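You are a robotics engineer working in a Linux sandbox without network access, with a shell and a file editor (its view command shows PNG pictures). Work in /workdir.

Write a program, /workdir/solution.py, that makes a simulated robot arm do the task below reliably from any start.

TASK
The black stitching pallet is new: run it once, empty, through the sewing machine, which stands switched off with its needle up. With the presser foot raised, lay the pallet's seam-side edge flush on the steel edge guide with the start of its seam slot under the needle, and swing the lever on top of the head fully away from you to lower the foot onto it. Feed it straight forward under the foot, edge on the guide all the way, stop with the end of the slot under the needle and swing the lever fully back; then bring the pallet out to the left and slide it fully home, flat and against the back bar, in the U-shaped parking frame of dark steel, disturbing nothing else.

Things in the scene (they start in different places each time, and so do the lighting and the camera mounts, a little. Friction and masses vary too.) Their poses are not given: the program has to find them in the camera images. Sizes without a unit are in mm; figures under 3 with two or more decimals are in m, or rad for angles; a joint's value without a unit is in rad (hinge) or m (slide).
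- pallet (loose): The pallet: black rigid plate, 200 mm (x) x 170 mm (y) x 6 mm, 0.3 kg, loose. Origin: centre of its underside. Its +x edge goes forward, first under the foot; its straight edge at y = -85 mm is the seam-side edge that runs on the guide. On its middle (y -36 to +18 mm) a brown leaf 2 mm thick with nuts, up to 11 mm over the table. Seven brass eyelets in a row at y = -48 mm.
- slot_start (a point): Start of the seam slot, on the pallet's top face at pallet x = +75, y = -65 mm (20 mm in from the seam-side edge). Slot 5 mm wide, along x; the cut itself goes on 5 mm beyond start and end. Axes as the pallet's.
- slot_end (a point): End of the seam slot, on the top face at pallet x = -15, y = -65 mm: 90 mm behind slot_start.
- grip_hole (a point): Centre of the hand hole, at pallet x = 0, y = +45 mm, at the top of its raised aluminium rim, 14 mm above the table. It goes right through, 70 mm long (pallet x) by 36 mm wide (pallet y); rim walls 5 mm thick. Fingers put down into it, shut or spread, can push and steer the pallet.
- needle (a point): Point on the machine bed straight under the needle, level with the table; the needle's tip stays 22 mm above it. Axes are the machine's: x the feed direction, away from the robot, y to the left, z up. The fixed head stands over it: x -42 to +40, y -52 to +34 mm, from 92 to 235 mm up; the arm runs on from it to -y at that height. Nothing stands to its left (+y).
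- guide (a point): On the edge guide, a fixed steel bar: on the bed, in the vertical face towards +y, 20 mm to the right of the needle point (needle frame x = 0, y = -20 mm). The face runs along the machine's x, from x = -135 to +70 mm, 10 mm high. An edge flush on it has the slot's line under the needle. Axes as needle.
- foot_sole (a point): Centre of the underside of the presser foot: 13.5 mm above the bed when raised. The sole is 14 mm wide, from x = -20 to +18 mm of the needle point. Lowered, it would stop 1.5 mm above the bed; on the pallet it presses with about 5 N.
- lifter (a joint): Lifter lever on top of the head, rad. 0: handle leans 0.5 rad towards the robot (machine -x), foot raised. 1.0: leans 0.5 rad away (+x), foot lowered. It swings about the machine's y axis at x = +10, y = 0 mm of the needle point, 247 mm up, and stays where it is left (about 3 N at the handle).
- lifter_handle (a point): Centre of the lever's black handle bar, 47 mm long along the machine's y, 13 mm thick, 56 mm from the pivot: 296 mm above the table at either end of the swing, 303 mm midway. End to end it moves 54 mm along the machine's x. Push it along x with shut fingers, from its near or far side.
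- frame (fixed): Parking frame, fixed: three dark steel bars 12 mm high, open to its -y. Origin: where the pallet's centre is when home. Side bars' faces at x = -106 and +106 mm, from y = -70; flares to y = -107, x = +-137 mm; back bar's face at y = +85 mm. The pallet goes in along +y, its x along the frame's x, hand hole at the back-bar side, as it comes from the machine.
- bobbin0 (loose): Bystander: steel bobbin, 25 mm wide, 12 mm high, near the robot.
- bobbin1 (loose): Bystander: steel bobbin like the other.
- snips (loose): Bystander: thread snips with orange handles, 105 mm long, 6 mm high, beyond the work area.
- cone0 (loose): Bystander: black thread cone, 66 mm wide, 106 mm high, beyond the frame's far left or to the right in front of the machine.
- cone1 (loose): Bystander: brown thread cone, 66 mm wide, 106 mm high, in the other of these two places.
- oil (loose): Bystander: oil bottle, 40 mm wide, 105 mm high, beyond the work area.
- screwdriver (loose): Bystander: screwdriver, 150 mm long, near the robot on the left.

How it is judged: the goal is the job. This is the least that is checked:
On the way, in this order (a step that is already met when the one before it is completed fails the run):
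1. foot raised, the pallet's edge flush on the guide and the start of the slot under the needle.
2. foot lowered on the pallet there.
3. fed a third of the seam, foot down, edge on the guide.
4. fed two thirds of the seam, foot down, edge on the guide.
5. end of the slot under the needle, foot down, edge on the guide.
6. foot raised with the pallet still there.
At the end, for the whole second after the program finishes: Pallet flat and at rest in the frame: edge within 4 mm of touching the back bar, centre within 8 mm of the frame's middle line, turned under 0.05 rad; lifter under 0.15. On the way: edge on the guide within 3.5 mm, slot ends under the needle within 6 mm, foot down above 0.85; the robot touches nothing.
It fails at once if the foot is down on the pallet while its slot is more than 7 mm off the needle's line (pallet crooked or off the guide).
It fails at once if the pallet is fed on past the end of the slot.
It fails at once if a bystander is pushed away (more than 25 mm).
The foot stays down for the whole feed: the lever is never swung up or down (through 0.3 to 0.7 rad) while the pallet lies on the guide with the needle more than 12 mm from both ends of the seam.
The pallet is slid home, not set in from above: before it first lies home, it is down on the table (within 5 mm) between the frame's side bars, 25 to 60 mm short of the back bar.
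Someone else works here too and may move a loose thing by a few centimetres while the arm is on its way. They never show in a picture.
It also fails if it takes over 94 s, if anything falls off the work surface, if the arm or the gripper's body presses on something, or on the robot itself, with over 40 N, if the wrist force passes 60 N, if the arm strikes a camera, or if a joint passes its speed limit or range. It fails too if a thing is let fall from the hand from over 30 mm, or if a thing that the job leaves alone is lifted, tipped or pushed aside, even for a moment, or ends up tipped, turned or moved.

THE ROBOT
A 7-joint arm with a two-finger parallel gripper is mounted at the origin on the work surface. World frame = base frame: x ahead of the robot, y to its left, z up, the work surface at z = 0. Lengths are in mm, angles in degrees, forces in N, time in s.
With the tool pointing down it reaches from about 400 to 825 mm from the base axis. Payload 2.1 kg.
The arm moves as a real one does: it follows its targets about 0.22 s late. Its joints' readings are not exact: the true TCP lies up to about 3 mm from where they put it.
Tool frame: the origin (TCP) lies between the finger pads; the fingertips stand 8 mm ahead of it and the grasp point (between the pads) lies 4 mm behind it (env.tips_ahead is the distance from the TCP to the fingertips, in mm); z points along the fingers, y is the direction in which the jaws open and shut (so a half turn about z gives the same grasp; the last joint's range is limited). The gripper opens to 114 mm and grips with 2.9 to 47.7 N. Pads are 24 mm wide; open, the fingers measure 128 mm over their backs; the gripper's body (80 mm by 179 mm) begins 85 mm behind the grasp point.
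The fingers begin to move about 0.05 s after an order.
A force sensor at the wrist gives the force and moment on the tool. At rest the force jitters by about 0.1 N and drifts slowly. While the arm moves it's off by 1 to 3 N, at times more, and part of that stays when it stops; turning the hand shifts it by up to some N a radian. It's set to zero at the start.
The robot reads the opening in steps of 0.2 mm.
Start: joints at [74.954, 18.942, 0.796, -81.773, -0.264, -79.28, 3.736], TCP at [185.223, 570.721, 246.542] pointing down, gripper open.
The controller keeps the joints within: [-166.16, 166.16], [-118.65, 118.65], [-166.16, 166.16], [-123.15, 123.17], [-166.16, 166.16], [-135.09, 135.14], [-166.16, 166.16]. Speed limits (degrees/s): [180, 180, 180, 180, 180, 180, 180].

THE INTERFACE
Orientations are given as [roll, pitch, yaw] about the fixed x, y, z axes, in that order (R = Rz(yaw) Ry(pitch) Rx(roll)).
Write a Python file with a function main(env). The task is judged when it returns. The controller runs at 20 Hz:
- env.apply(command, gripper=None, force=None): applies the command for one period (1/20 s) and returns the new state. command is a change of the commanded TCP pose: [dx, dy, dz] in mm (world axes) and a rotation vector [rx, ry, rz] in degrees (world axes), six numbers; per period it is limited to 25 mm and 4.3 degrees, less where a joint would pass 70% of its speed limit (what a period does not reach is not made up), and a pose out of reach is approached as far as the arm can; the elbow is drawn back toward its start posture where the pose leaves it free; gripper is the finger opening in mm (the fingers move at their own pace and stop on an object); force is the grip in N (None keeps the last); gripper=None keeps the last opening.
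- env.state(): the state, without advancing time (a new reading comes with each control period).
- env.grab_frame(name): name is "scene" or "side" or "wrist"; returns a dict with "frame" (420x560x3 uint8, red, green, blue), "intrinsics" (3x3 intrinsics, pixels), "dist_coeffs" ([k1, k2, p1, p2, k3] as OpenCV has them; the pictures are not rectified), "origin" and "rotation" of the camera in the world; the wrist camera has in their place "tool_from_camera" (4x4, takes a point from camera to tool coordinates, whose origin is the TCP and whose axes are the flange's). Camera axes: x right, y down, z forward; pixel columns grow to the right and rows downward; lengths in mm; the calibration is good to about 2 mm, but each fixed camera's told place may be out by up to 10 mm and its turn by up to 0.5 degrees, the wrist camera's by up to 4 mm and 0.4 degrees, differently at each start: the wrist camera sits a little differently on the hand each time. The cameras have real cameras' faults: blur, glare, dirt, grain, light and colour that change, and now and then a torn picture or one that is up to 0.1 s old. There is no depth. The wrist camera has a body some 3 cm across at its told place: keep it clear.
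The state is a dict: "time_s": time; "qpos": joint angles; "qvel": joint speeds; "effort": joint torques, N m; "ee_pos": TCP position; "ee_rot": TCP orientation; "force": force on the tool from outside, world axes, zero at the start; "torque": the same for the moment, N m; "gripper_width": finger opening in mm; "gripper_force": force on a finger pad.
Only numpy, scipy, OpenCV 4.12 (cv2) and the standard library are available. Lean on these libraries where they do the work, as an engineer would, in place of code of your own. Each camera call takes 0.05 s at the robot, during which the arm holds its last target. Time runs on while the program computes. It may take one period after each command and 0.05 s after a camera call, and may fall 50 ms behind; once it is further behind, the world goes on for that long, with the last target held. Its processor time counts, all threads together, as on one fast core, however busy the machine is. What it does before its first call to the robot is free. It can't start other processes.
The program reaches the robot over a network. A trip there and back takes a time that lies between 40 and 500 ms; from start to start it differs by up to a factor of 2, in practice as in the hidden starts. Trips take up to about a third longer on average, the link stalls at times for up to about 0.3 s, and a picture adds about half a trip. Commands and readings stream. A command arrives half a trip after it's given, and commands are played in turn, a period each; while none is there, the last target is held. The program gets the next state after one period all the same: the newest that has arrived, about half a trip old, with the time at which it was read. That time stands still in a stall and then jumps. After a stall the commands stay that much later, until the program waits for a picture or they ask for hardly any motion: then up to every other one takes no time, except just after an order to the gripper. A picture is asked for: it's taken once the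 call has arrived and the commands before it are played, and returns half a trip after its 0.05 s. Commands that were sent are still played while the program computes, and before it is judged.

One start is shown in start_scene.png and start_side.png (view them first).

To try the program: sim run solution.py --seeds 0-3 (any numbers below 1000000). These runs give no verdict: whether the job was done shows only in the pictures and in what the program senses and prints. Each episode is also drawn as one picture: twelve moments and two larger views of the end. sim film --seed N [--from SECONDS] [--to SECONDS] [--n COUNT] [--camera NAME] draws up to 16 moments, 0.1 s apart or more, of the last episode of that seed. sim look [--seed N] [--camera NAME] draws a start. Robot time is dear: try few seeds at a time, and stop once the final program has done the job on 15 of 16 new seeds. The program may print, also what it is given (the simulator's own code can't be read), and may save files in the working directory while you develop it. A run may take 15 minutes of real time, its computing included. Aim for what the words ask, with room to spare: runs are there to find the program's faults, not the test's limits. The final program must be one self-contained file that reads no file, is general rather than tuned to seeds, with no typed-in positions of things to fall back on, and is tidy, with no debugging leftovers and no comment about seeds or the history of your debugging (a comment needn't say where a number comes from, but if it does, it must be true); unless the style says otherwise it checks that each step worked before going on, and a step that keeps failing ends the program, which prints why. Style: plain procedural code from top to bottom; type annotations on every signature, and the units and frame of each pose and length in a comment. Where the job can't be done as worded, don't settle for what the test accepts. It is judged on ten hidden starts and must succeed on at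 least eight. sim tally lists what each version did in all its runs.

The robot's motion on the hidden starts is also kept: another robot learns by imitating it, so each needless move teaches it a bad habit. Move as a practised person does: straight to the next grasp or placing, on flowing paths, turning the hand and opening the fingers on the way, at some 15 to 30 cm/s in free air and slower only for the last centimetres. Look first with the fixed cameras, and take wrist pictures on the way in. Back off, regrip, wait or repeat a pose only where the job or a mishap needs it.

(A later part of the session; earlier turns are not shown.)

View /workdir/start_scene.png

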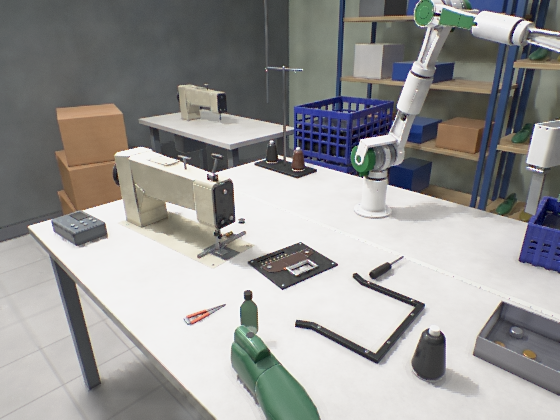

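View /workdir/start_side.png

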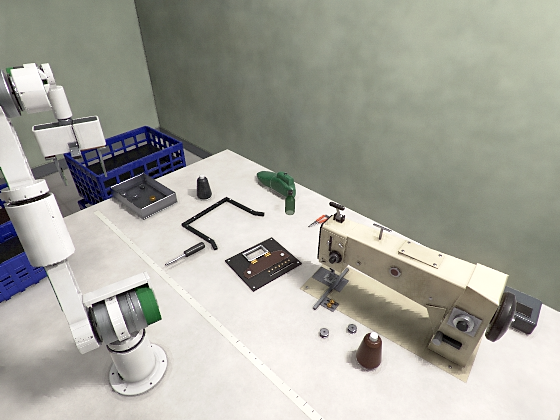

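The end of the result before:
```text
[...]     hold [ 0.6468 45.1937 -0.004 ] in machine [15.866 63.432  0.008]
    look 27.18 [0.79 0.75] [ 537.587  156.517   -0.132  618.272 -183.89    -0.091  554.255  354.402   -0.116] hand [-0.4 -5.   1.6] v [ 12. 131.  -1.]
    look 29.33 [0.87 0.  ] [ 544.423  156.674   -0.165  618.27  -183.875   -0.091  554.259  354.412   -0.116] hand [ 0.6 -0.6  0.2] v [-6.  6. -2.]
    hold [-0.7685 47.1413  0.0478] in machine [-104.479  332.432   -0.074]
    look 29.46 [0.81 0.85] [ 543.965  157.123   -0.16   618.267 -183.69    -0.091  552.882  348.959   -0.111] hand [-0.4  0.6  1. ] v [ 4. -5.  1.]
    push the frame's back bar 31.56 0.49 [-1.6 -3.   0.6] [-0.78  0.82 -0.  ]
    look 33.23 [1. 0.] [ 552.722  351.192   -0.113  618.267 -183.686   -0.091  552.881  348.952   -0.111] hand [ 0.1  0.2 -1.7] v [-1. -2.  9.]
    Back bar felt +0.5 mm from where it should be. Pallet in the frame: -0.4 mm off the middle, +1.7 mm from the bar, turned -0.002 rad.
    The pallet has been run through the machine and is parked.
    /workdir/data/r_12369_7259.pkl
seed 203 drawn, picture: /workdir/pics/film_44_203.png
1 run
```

```bash
cd /workdir && cat percep.py motion.py | grep -v '#DEV' > solution.py && awk 'length>120' solution.py; grep -n -B4 -A3 -- '--- moving' solution.py; python -m pyflakes solution.py 2>/dev/null; sim run solution.py --seeds 300-303
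```

```text
414-        fit = best_fit([fit, *(fit_from(fit[0]["x"][PART["pallet"]], start) for start in starts)], fixture)
415-    return fit
416-
417-
418:# ---------------------------------------------------------------- moving
419-# A "hand pose" is [x, y, z, yaw, tilt]: the TCP in the world (mm), the direction in which the jaws
420-# open (rad from world x, the camera on its left), and the fingers' lean away from the camera (rad).
421-
seed 300: ran (31.73 s, 0.95 s of it while the program computed)
  peaks (forces smoothed over 0.04 s; joint_speed as a share of its limit): {'wrist_N': 12.54, 'joint_speed': 0.24}; upsets: ['pallet was moved 15 mm at 3.7 s']
  printed:
    Pallet at the needle: +2.1 mm along the seam, -0.5 mm across it, turned +0.003 rad.
    Lever swung away: stop felt -0.0 mm from where it should be.
    Pallet at the needle: +1.0 mm along the seam, -1.6 mm across it, turned +0.004 rad.
    Lever swung back: stop felt +0.1 mm from where it should be.
    Back bar felt +2.3 mm from where it should be. Pallet in the frame: +0.5 mm off the middle, +0.8 mm from the bar, turned -0.001 rad.
    The pallet has been run through the machine and is parked.
seed 301: ran (32.75 s, 1.05 s of it while the program computed)
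  peaks (forces smoothed over 0.04 s; joint_speed as a share of its limit): {'wrist_N': 17.23, 'joint_speed': 0.28}; upsets: ['pallet was moved 23 mm at 3.6 s']
  printed:
    Pallet at the needle: -0.9 mm along the seam, -0.6 mm across it, turned +0.000 rad.
    Lever swung away: stop felt +1.2 mm from where it should be.
    Pallet at the needle: +0.8 mm along the seam, -1.5 mm across it, turned -0.001 rad.
    Lever swung back: stop felt +0.1 mm from where it should be.
    Back bar felt +2.1 mm from where it should be. Pallet in the frame: +0.8 mm off the middle, +0.5 mm from the bar, turned -0.000 rad.
    The pallet has been run through the machine and is parked.
seed 302: ran (33.02 s, 1.07 s of it while the program computed)
  peaks (forces smoothed over 0.04 s; joint_speed as a share of its limit): {'wrist_N': 14.77, 'joint_speed': 0.23}; upsets: ['pallet was moved 35 mm at 3.6 s']
  printed:
    Pallet at the needle: +0.8 mm along the seam, -1.1 mm across it, turned -0.004 rad.
    Lever swung away: stop felt -1.0 mm from where it should be.
    Pallet at the needle: +0.7 mm along the seam, -2.3 mm across it, turned -0.001 rad.
    Lever swung back: stop felt +0.3 mm from where it should be.
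    Back bar felt +0.9 mm from where it should be. Pallet in the frame: +1.0 mm off the middle, +0.6 mm from the bar, turned -0.001 rad.
    The pallet has been run through the machine and is parked.
seed 303: ran (31.06 s, 1.01 s of it while the program computed)
  peaks (forces smoothed over 0.04 s; joint_speed as a share of its limit): {'wrist_N': 15.94, 'joint_speed': 0.27}
  printed:
    Pallet at the needle: -1.1 mm along the seam, -0.3 mm across it, turned +0.005 rad.
    Lever swung away: stop felt +0.3 mm from where it should be.
    Pallet at the needle: +0.5 mm along the seam, +0.1 mm across it, turned +0.003 rad.
    Lever swung back: stop felt +0.2 mm from where it should be.
    Back bar felt +1.7 mm from where it should be. Pallet in the frame: +1.3 mm off the middle, +0.7 mm from the bar, turned +0.004 rad.
    The pallet has been run through the machine and is parked.
seed 300 drawn, picture: /workdir/pics/film_48_300.png
seed 301 drawn, picture: /workdir/pics/film_48_301.png
seed 302 drawn, picture: /workdir/pics/film_48_302.png
seed 303 drawn, picture: /workdir/pics/film_48_303.png
4 run
```

```bash
cd /workdir && sim run solution.py --seeds 304-307
```

View /workdir/pics/film_48_302.png

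```text
seed 304: ran (32.33 s, 1.17 s of it while the program computed)
  peaks (forces smoothed over 0.04 s; joint_speed as a share of its limit): {'wrist_N': 20.35, 'joint_speed': 0.28}
  printed:
    Pallet at the needle: +0.8 mm along the seam, -0.2 mm across it, turned +0.003 rad.
    Lever swung away: stop felt +0.1 mm from where it should be.
    Pallet at the needle: -0.4 mm along the seam, -0.7 mm across it, turned -0.001 rad.
    Lever swung back: stop felt +0.1 mm from where it should be.
    Back bar felt +2.2 mm from where it should be. Pallet in the frame: +0.7 mm off the middle, +0.7 mm from the bar, turned +0.001 rad.
    The pallet has been run through the machine and is parked.
seed 305: ran (32.15 s, 0.96 s of it while the program computed)
  peaks (forces smoothed over 0.04 s; joint_speed as a share of its limit): {'wrist_N': 18.39, 'joint_speed': 0.23}; upsets: ['pallet was moved 32 mm at 3.3 s']
  printed:
    Pallet at the needle: +0.1 mm along the seam, -1.6 mm across it, turned -0.001 rad.
    Lever swung away: stop felt +0.8 mm from where it should be.
    Pallet at the needle: +0.3 mm along the seam, -2.3 mm across it, turned -0.006 rad.
    Lever swung back: stop felt +0.0 mm from where it should be.
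    Back bar felt +0.9 mm from where it should be. Pallet in the frame: +0.9 mm off the middle, +0.6 mm from the bar, turned -0.001 rad.
    The pallet has been run through the machine and is parked.
seed 306: ran (31.71 s, 1.22 s of it while the program computed)
  peaks (forces smoothed over 0.04 s; joint_speed as a share of its limit): {'wrist_N': 22.61, 'joint_speed': 0.3}; upsets: ['pallet was moved 31 mm at 3.3 s']
  printed:
    Pallet at the needle: -1.2 mm along the seam, +0.3 mm across it, turned -0.000 rad.
    Lever swung away: stop felt +1.1 mm from where it should be.
    Pallet at the needle: +0.2 mm along the seam, -0.3 mm across it, turned -0.002 rad.
    Lever swung back: stop felt -0.0 mm from where it should be.
    Back bar felt +2.9 mm from where it should be. Pallet in the frame: +0.6 mm off the middle, +1.4 mm from the bar, turned +0.002 rad.
    The pallet has been run through the machine and is parked.
seed 307: ran (32.7 s, 1.18 s of it while the program computed)
  peaks (forces smoothed over 0.04 s; joint_speed as a share of its limit): {'wrist_N': 26.5, 'joint_speed': 0.24}
  printed:
    Pallet at the needle: +1.3 mm along the seam, -0.9 mm across it, turned +0.009 rad.
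    Lever swung away: stop felt +0.7 mm from where it should be.
    Pallet at the needle: -0.2 mm along the seam, -1.7 mm across it, turned -0.002 rad.
    Lever swung back: stop felt +0.0 mm from where it should be.
    Back bar felt +2.5 mm from where it should be. Pallet in the frame: +0.5 mm off the middle, +0.6 mm from the bar, turned -0.001 rad.
    The pallet has been run through the machine and is parked.
seed 304 drawn, picture: /workdir/pics/film_52_304.png
seed 305 drawn, picture: /workdir/pics/film_52_305.png
seed 306 drawn, picture: /workdir/pics/film_52_306.png
seed 307 drawn, picture: /workdir/pics/film_52_307.png
4 run
```

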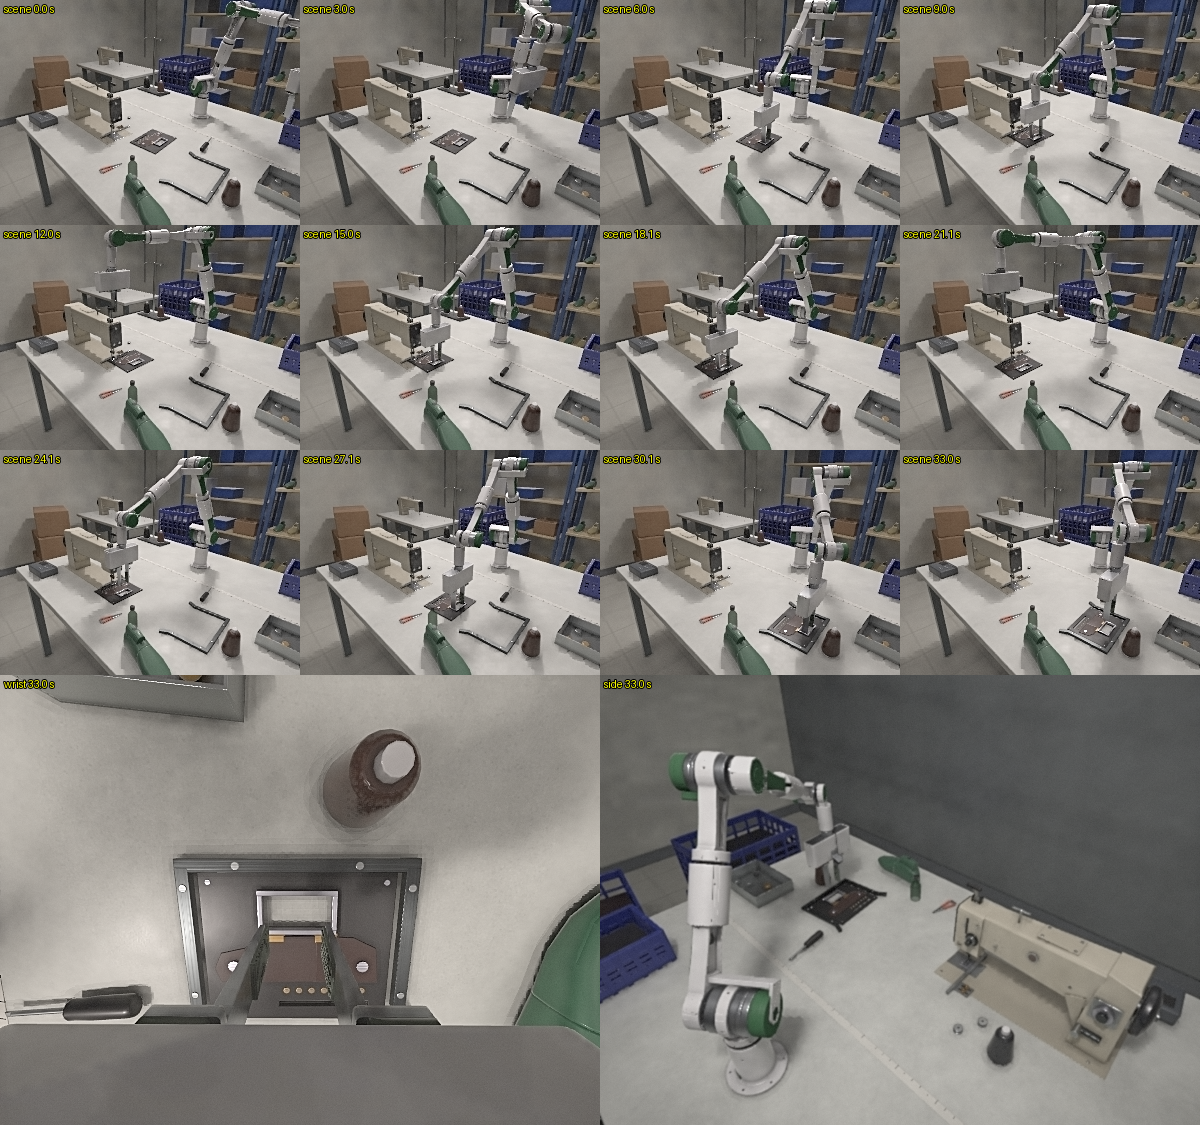

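```bash
cd /workdir && sim run solution.py --seeds 308-311
```

```text
seed 308: ran (32.32 s, 1.04 s of it while the program computed)
  peaks (forces smoothed over 0.04 s; joint_speed as a share of its limit): {'wrist_N': 13.43, 'joint_speed': 0.33}; upsets: ['pallet was moved 21 mm at 3.6 s']
  printed:
    Pallet at the needle: +1.2 mm along the seam, -0.2 mm across it, turned +0.007 rad.
    Lever swung away: stop felt +0.2 mm from where it should be.
    Pallet at the needle: +1.0 mm along the seam, +0.3 mm across it, turned +0.004 rad.
    Lever swung back: stop felt +0.1 mm from where it should be.
    Back bar felt +3.4 mm from where it should be. Pallet in the frame: +2.2 mm off the middle, +1.0 mm from the bar, turned +0.004 rad.
    The pallet has been run through the machine and is parked.
seed 309: ran (31.21 s, 0.88 s of it while the program computed)
  peaks (forces smoothed over 0.04 s; joint_speed as a share of its limit): {'wrist_N': 20.13, 'joint_speed': 0.23}
  printed:
    Pallet at the needle: -1.0 mm along the seam, -0.8 mm across it, turned -0.007 rad.
    Lever swung away: stop felt +0.7 mm from where it should be.
    Pallet at the needle: +0.5 mm along the seam, -1.1 mm across it, turned -0.003 rad.
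    Lever swung back: stop felt -0.0 mm from where it should be.
    Back bar felt +0.7 mm from where it should be. Pallet in the frame: +0.9 mm off the middle, +0.9 mm from the bar, turned -0.001 rad.
    The pallet has been run through the machine and is parked.
seed 310: ran (30.85 s, 1.2 s of it while the program computed)
  peaks (forces smoothed over 0.04 s; joint_speed as a share of its limit): {'wrist_N': 17.06, 'joint_speed': 0.23}
  printed:
    Pallet at the needle: +0.9 mm along the seam, -1.5 mm across it, turned -0.000 rad.
    Lever swung away: stop felt -0.3 mm from where it should be.
    Pallet at the needle: +1.3 mm along the seam, -1.6 mm across it, turned +0.000 rad.
    Lever swung back: stop felt +0.1 mm from where it should be.
    Back bar felt -3.1 mm from where it should be. Pallet in the frame: +2.6 mm off the middle, +0.7 mm from the bar, turned -0.001 rad.
    The pallet has been run through the machine and is parked.
seed 311: ran (33.22 s, 0.97 s of it while the program computed)
  peaks (forces smoothed over 0.04 s; joint_speed as a share of its limit): {'wrist_N': 18.69, 'joint_speed': 0.24}
  printed:
    Pallet at the needle: +0.6 mm along the seam, -1.2 mm across it, turned -0.006 rad.
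    Lever swung away: stop felt +2.2 mm from where it should be.
    Pallet at the needle: -1.4 mm along the seam, -1.8 mm across it, turned +0.001 rad.
    Lever swung back: stop felt -0.0 mm from where it should be.
    Back bar felt +1.1 mm from where it should be. Pallet in the frame: +0.4 mm off the middle, +1.1 mm from the bar, turned -0.002 rad.
    The pallet has been run through the machine and is parked.
seed 308 drawn, picture: /workdir/pics/film_56_308.png
seed 309 drawn, picture: /workdir/pics/film_56_309.png
seed 310 drawn, picture: /workdir/pics/film_56_310.png
seed 311 drawn, picture: /workdir/pics/film_56_311.png
4 run
```

```bash
cd /workdir && sim run solution.py --seeds 312-315; sim tally | tail -12
python - <<'E'
import cv2,glob,numpy as np
T=[]
for s in range(300,316):
    im=cv2.imread(sorted(glob.glob(f'pics/film_*_{s}.png'))[-1])[675:1035,:600]
    im=cv2.resize(im,(450,270),interpolation=cv2.INTER_AREA);cv2.putText(im,str(s),(380,20),0,.7,(0,0,255),2);T.append(im)
cv2.imwrite('pics/ends.png',np.vstack([np.hstack(T[i:i+4]) for i in range(0,16,4)]))
E
```

View /workdir/pics/ends.png

```text
seed 312: ran (32.42 s, 1.05 s of it while the program computed)
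  peaks (forces smoothed over 0.04 s; joint_speed as a share of its limit): {'wrist_N': 18.72, 'joint_speed': 0.22}; upsets: ['pallet was moved 31 mm at 3.8 s']
  printed:
    Pallet at the needle: +1.9 mm along the seam, -0.3 mm across it, turned -0.001 rad.
    Lever swung away: stop felt +0.4 mm from where it should be.
    Pallet at the needle: -0.5 mm along the seam, -1.6 mm across it, turned -0.003 rad.
    Lever swung back: stop felt +0.0 mm from where it should be.
    Back bar felt +2.2 mm from where it should be. Pallet in the frame: -0.1 mm off the middle, +0.2 mm from the bar, turned -0.004 rad.
    The pallet has been run through the machine and is parked.
seed 313: ran (31.45 s, 0.87 s of it while the program computed)
  peaks (forces smoothed over 0.04 s; joint_speed as a share of its limit): {'wrist_N': 13.21, 'joint_speed': 0.24}; upsets: ['pallet was moved 16 mm at 3.3 s']
  printed:
    Pallet at the needle: +0.5 mm along the seam, -1.3 mm across it, turned +0.001 rad.
    Lever swung away: stop felt -1.6 mm from where it should be.
    Pallet at the needle: +1.2 mm along the seam, -0.4 mm across it, turned +0.005 rad.
    Lever swung back: stop felt +0.3 mm from where it should be.
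    Back bar felt +1.6 mm from where it should be. Pallet in the frame: +0.8 mm off the middle, +0.9 mm from the bar, turned -0.003 rad.
    The pallet has been run through the machine and is parked.
seed 314: ran (32.46 s, 0.91 s of it while the program computed)
  peaks (forces smoothed over 0.04 s; joint_speed as a share of its limit): {'wrist_N': 11.1, 'joint_speed': 0.24}; upsets: ['pallet was moved 18 mm at 3.7 s']
  printed:
    Pallet at the needle: +0.4 mm along the seam, -0.1 mm across it, turned +0.003 rad.
    Lever swung away: stop felt +0.6 mm from where it should be.
    Pallet at the needle: +0.6 mm along the seam, -1.3 mm across it, turned +0.002 rad.
    Lever swung back: stop felt +0.0 mm from where it should be.
    Back bar felt +3.7 mm from where it should be. Pallet in the frame: +1.7 mm off the middle, +1.2 mm from the bar, turned +0.003 rad.
    The pallet has been run through the machine and is parked.
seed 315: ran (30.62 s, 0.85 s of it while the program computed)
  peaks (forces smoothed over 0.04 s; joint_speed as a share of its limit): {'wrist_N': 18.39, 'joint_speed': 0.24}
  printed:
    Pallet at the needle: +0.2 mm along the seam, +0.5 mm across it, turned -0.008 rad.
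    Lever swung away: stop felt +1.3 mm from where it should be.
    Pallet at the needle: +0.6 mm along the seam, -1.1 mm across it, turned +0.001 rad.
    Lever swung back: stop felt +0.0 mm from where it should be.
    Back bar felt +1.3 mm from where it should be. Pallet in the frame: +0.5 mm off the middle, +0.5 mm from the bar, turned -0.001 rad.
    The pallet has been run through the machine and is parked.
seed 312 drawn, picture: /workdir/pics/film_60_312.png
seed 313 drawn, picture: /workdir/pics/film_60_313.png
seed 314 drawn, picture: /workdir/pics/film_60_314.png
seed 315 drawn, picture: /workdir/pics/film_60_315.png
4 run
version 8, devrun.py: 2 runs, on seeds 4-5; peak wrist force 21 N, highest fall 0 mm, largest shift of a thing to be left alone 0 mm
version 9, devrun.py: 1 runs, on seeds 6; peak wrist force 36 N, highest fall 0 mm, largest shift of a thing to be left alone 0 mm
version 10, devrun.py: 2 runs, on seeds 6-7; peak wrist force 24 N, highest fall 0 mm, largest shift of a thing to be left alone 0 mm
version 11, devrun.py: 2 runs, on seeds 7-8; peak wrist force 25 N, highest fall 1 mm, largest shift of a thing to be left alone 0 mm
version 12, devrun.py: 2 runs, on seeds 6-7; peak wrist force 22 N, highest fall 0 mm, largest shift of a thing to be left alone 0 mm
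version 13, solution.py: 4 runs, on seeds 100-103; peak wrist force 18 N, highest fall 0 mm, largest shift of a thing to be left alone 0 mm
version 14, devrun.py: 1 runs, on seeds 101; peak wrist force 12 N, highest fall 0 mm, largest shift of a thing to be left alone 0 mm
version 15, solution.py: 8 runs, on seeds 101,200-206; peak wrist force 46 N, highest fall 0 mm, largest shift of a thing to be left alone 0 mm
version 16, devrun.py: 2 runs, on seeds 203,205; peak wrist force 44 N, highest fall 0 mm, largest shift of a thing to be left alone 0 mm
version 17, devrun.py: 2 runs, on seeds 203,205; peak wrist force 19 N, highest fall 0 mm, largest shift of a thing to be left alone 0 mm
version 18, faultrun.py: 1 runs, on seeds 203; peak wrist force 27 N, highest fall 0 mm, largest shift of a thing to be left alone 0 mm
version 19, solution.py as it stands: 16 runs, on seeds 300-315; peak wrist force 26 N, highest fall 0 mm, largest shift of a thing to be left alone 0 mm
```

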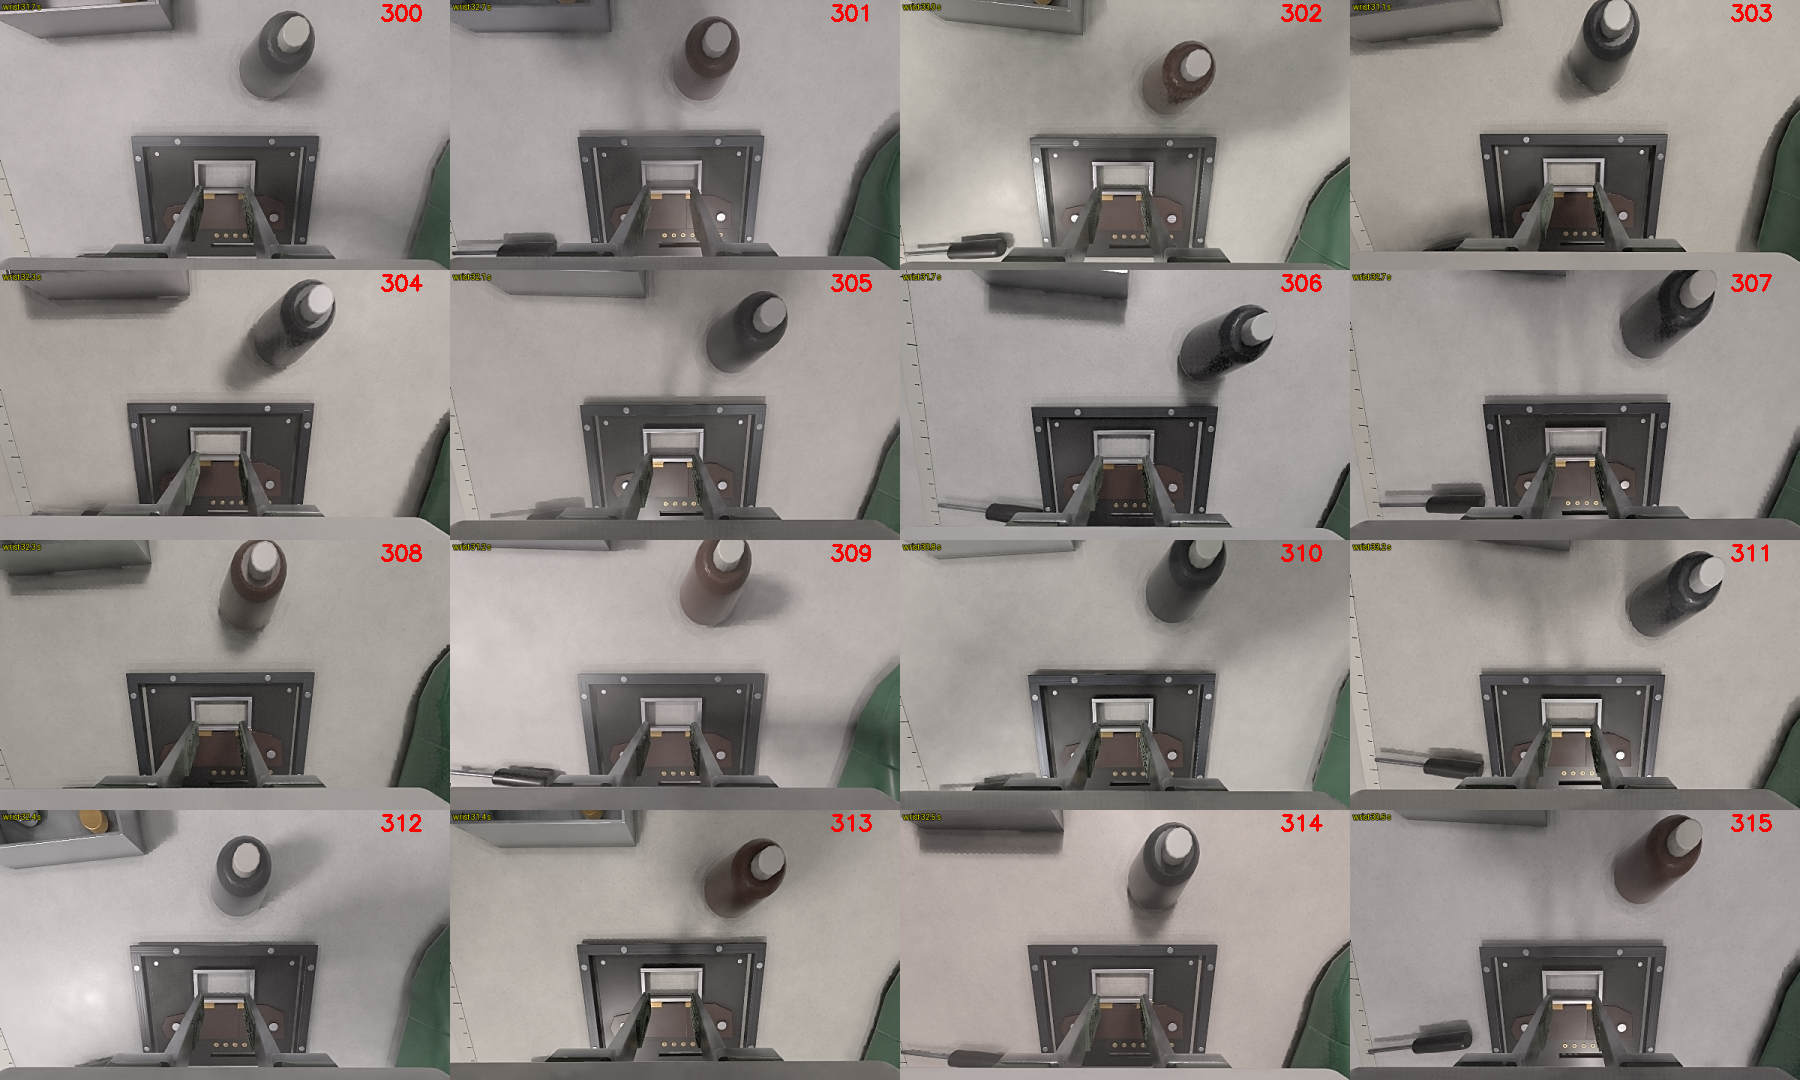

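```bash
cd /workdir && sim tally | head -9; grep -n -i -E 'seed|DEV|debug|open\(' solution.py; wc -l solution.py
```

```text
versions 1-7: 17 runs
version 8, devrun.py: 2 runs, on seeds 4-5; peak wrist force 21 N, highest fall 0 mm, largest shift of a thing to be left alone 0 mm
version 9, devrun.py: 1 runs, on seeds 6; peak wrist force 36 N, highest fall 0 mm, largest shift of a thing to be left alone 0 mm
version 10, devrun.py: 2 runs, on seeds 6-7; peak wrist force 24 N, highest fall 0 mm, largest shift of a thing to be left alone 0 mm
version 11, devrun.py: 2 runs, on seeds 7-8; peak wrist force 25 N, highest fall 1 mm, largest shift of a thing to be left alone 0 mm
version 12, devrun.py: 2 runs, on seeds 6-7; peak wrist force 22 N, highest fall 0 mm, largest shift of a thing to be left alone 0 mm
version 13, solution.py: 4 runs, on seeds 100-103; peak wrist force 18 N, highest fall 0 mm, largest shift of a thing to be left alone 0 mm
version 14, devrun.py: 1 runs, on seeds 101; peak wrist force 12 N, highest fall 0 mm, largest shift of a thing to be left alone 0 mm
version 15, solution.py: 8 runs, on seeds 101,200-206; peak wrist force 46 N, highest fall 0 mm, largest shift of a thing to be left alone 0 mm
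337:    """The belief updated by knowing that misfit(estimate) is zero to within these standard deviations."""
909 solution.py
```

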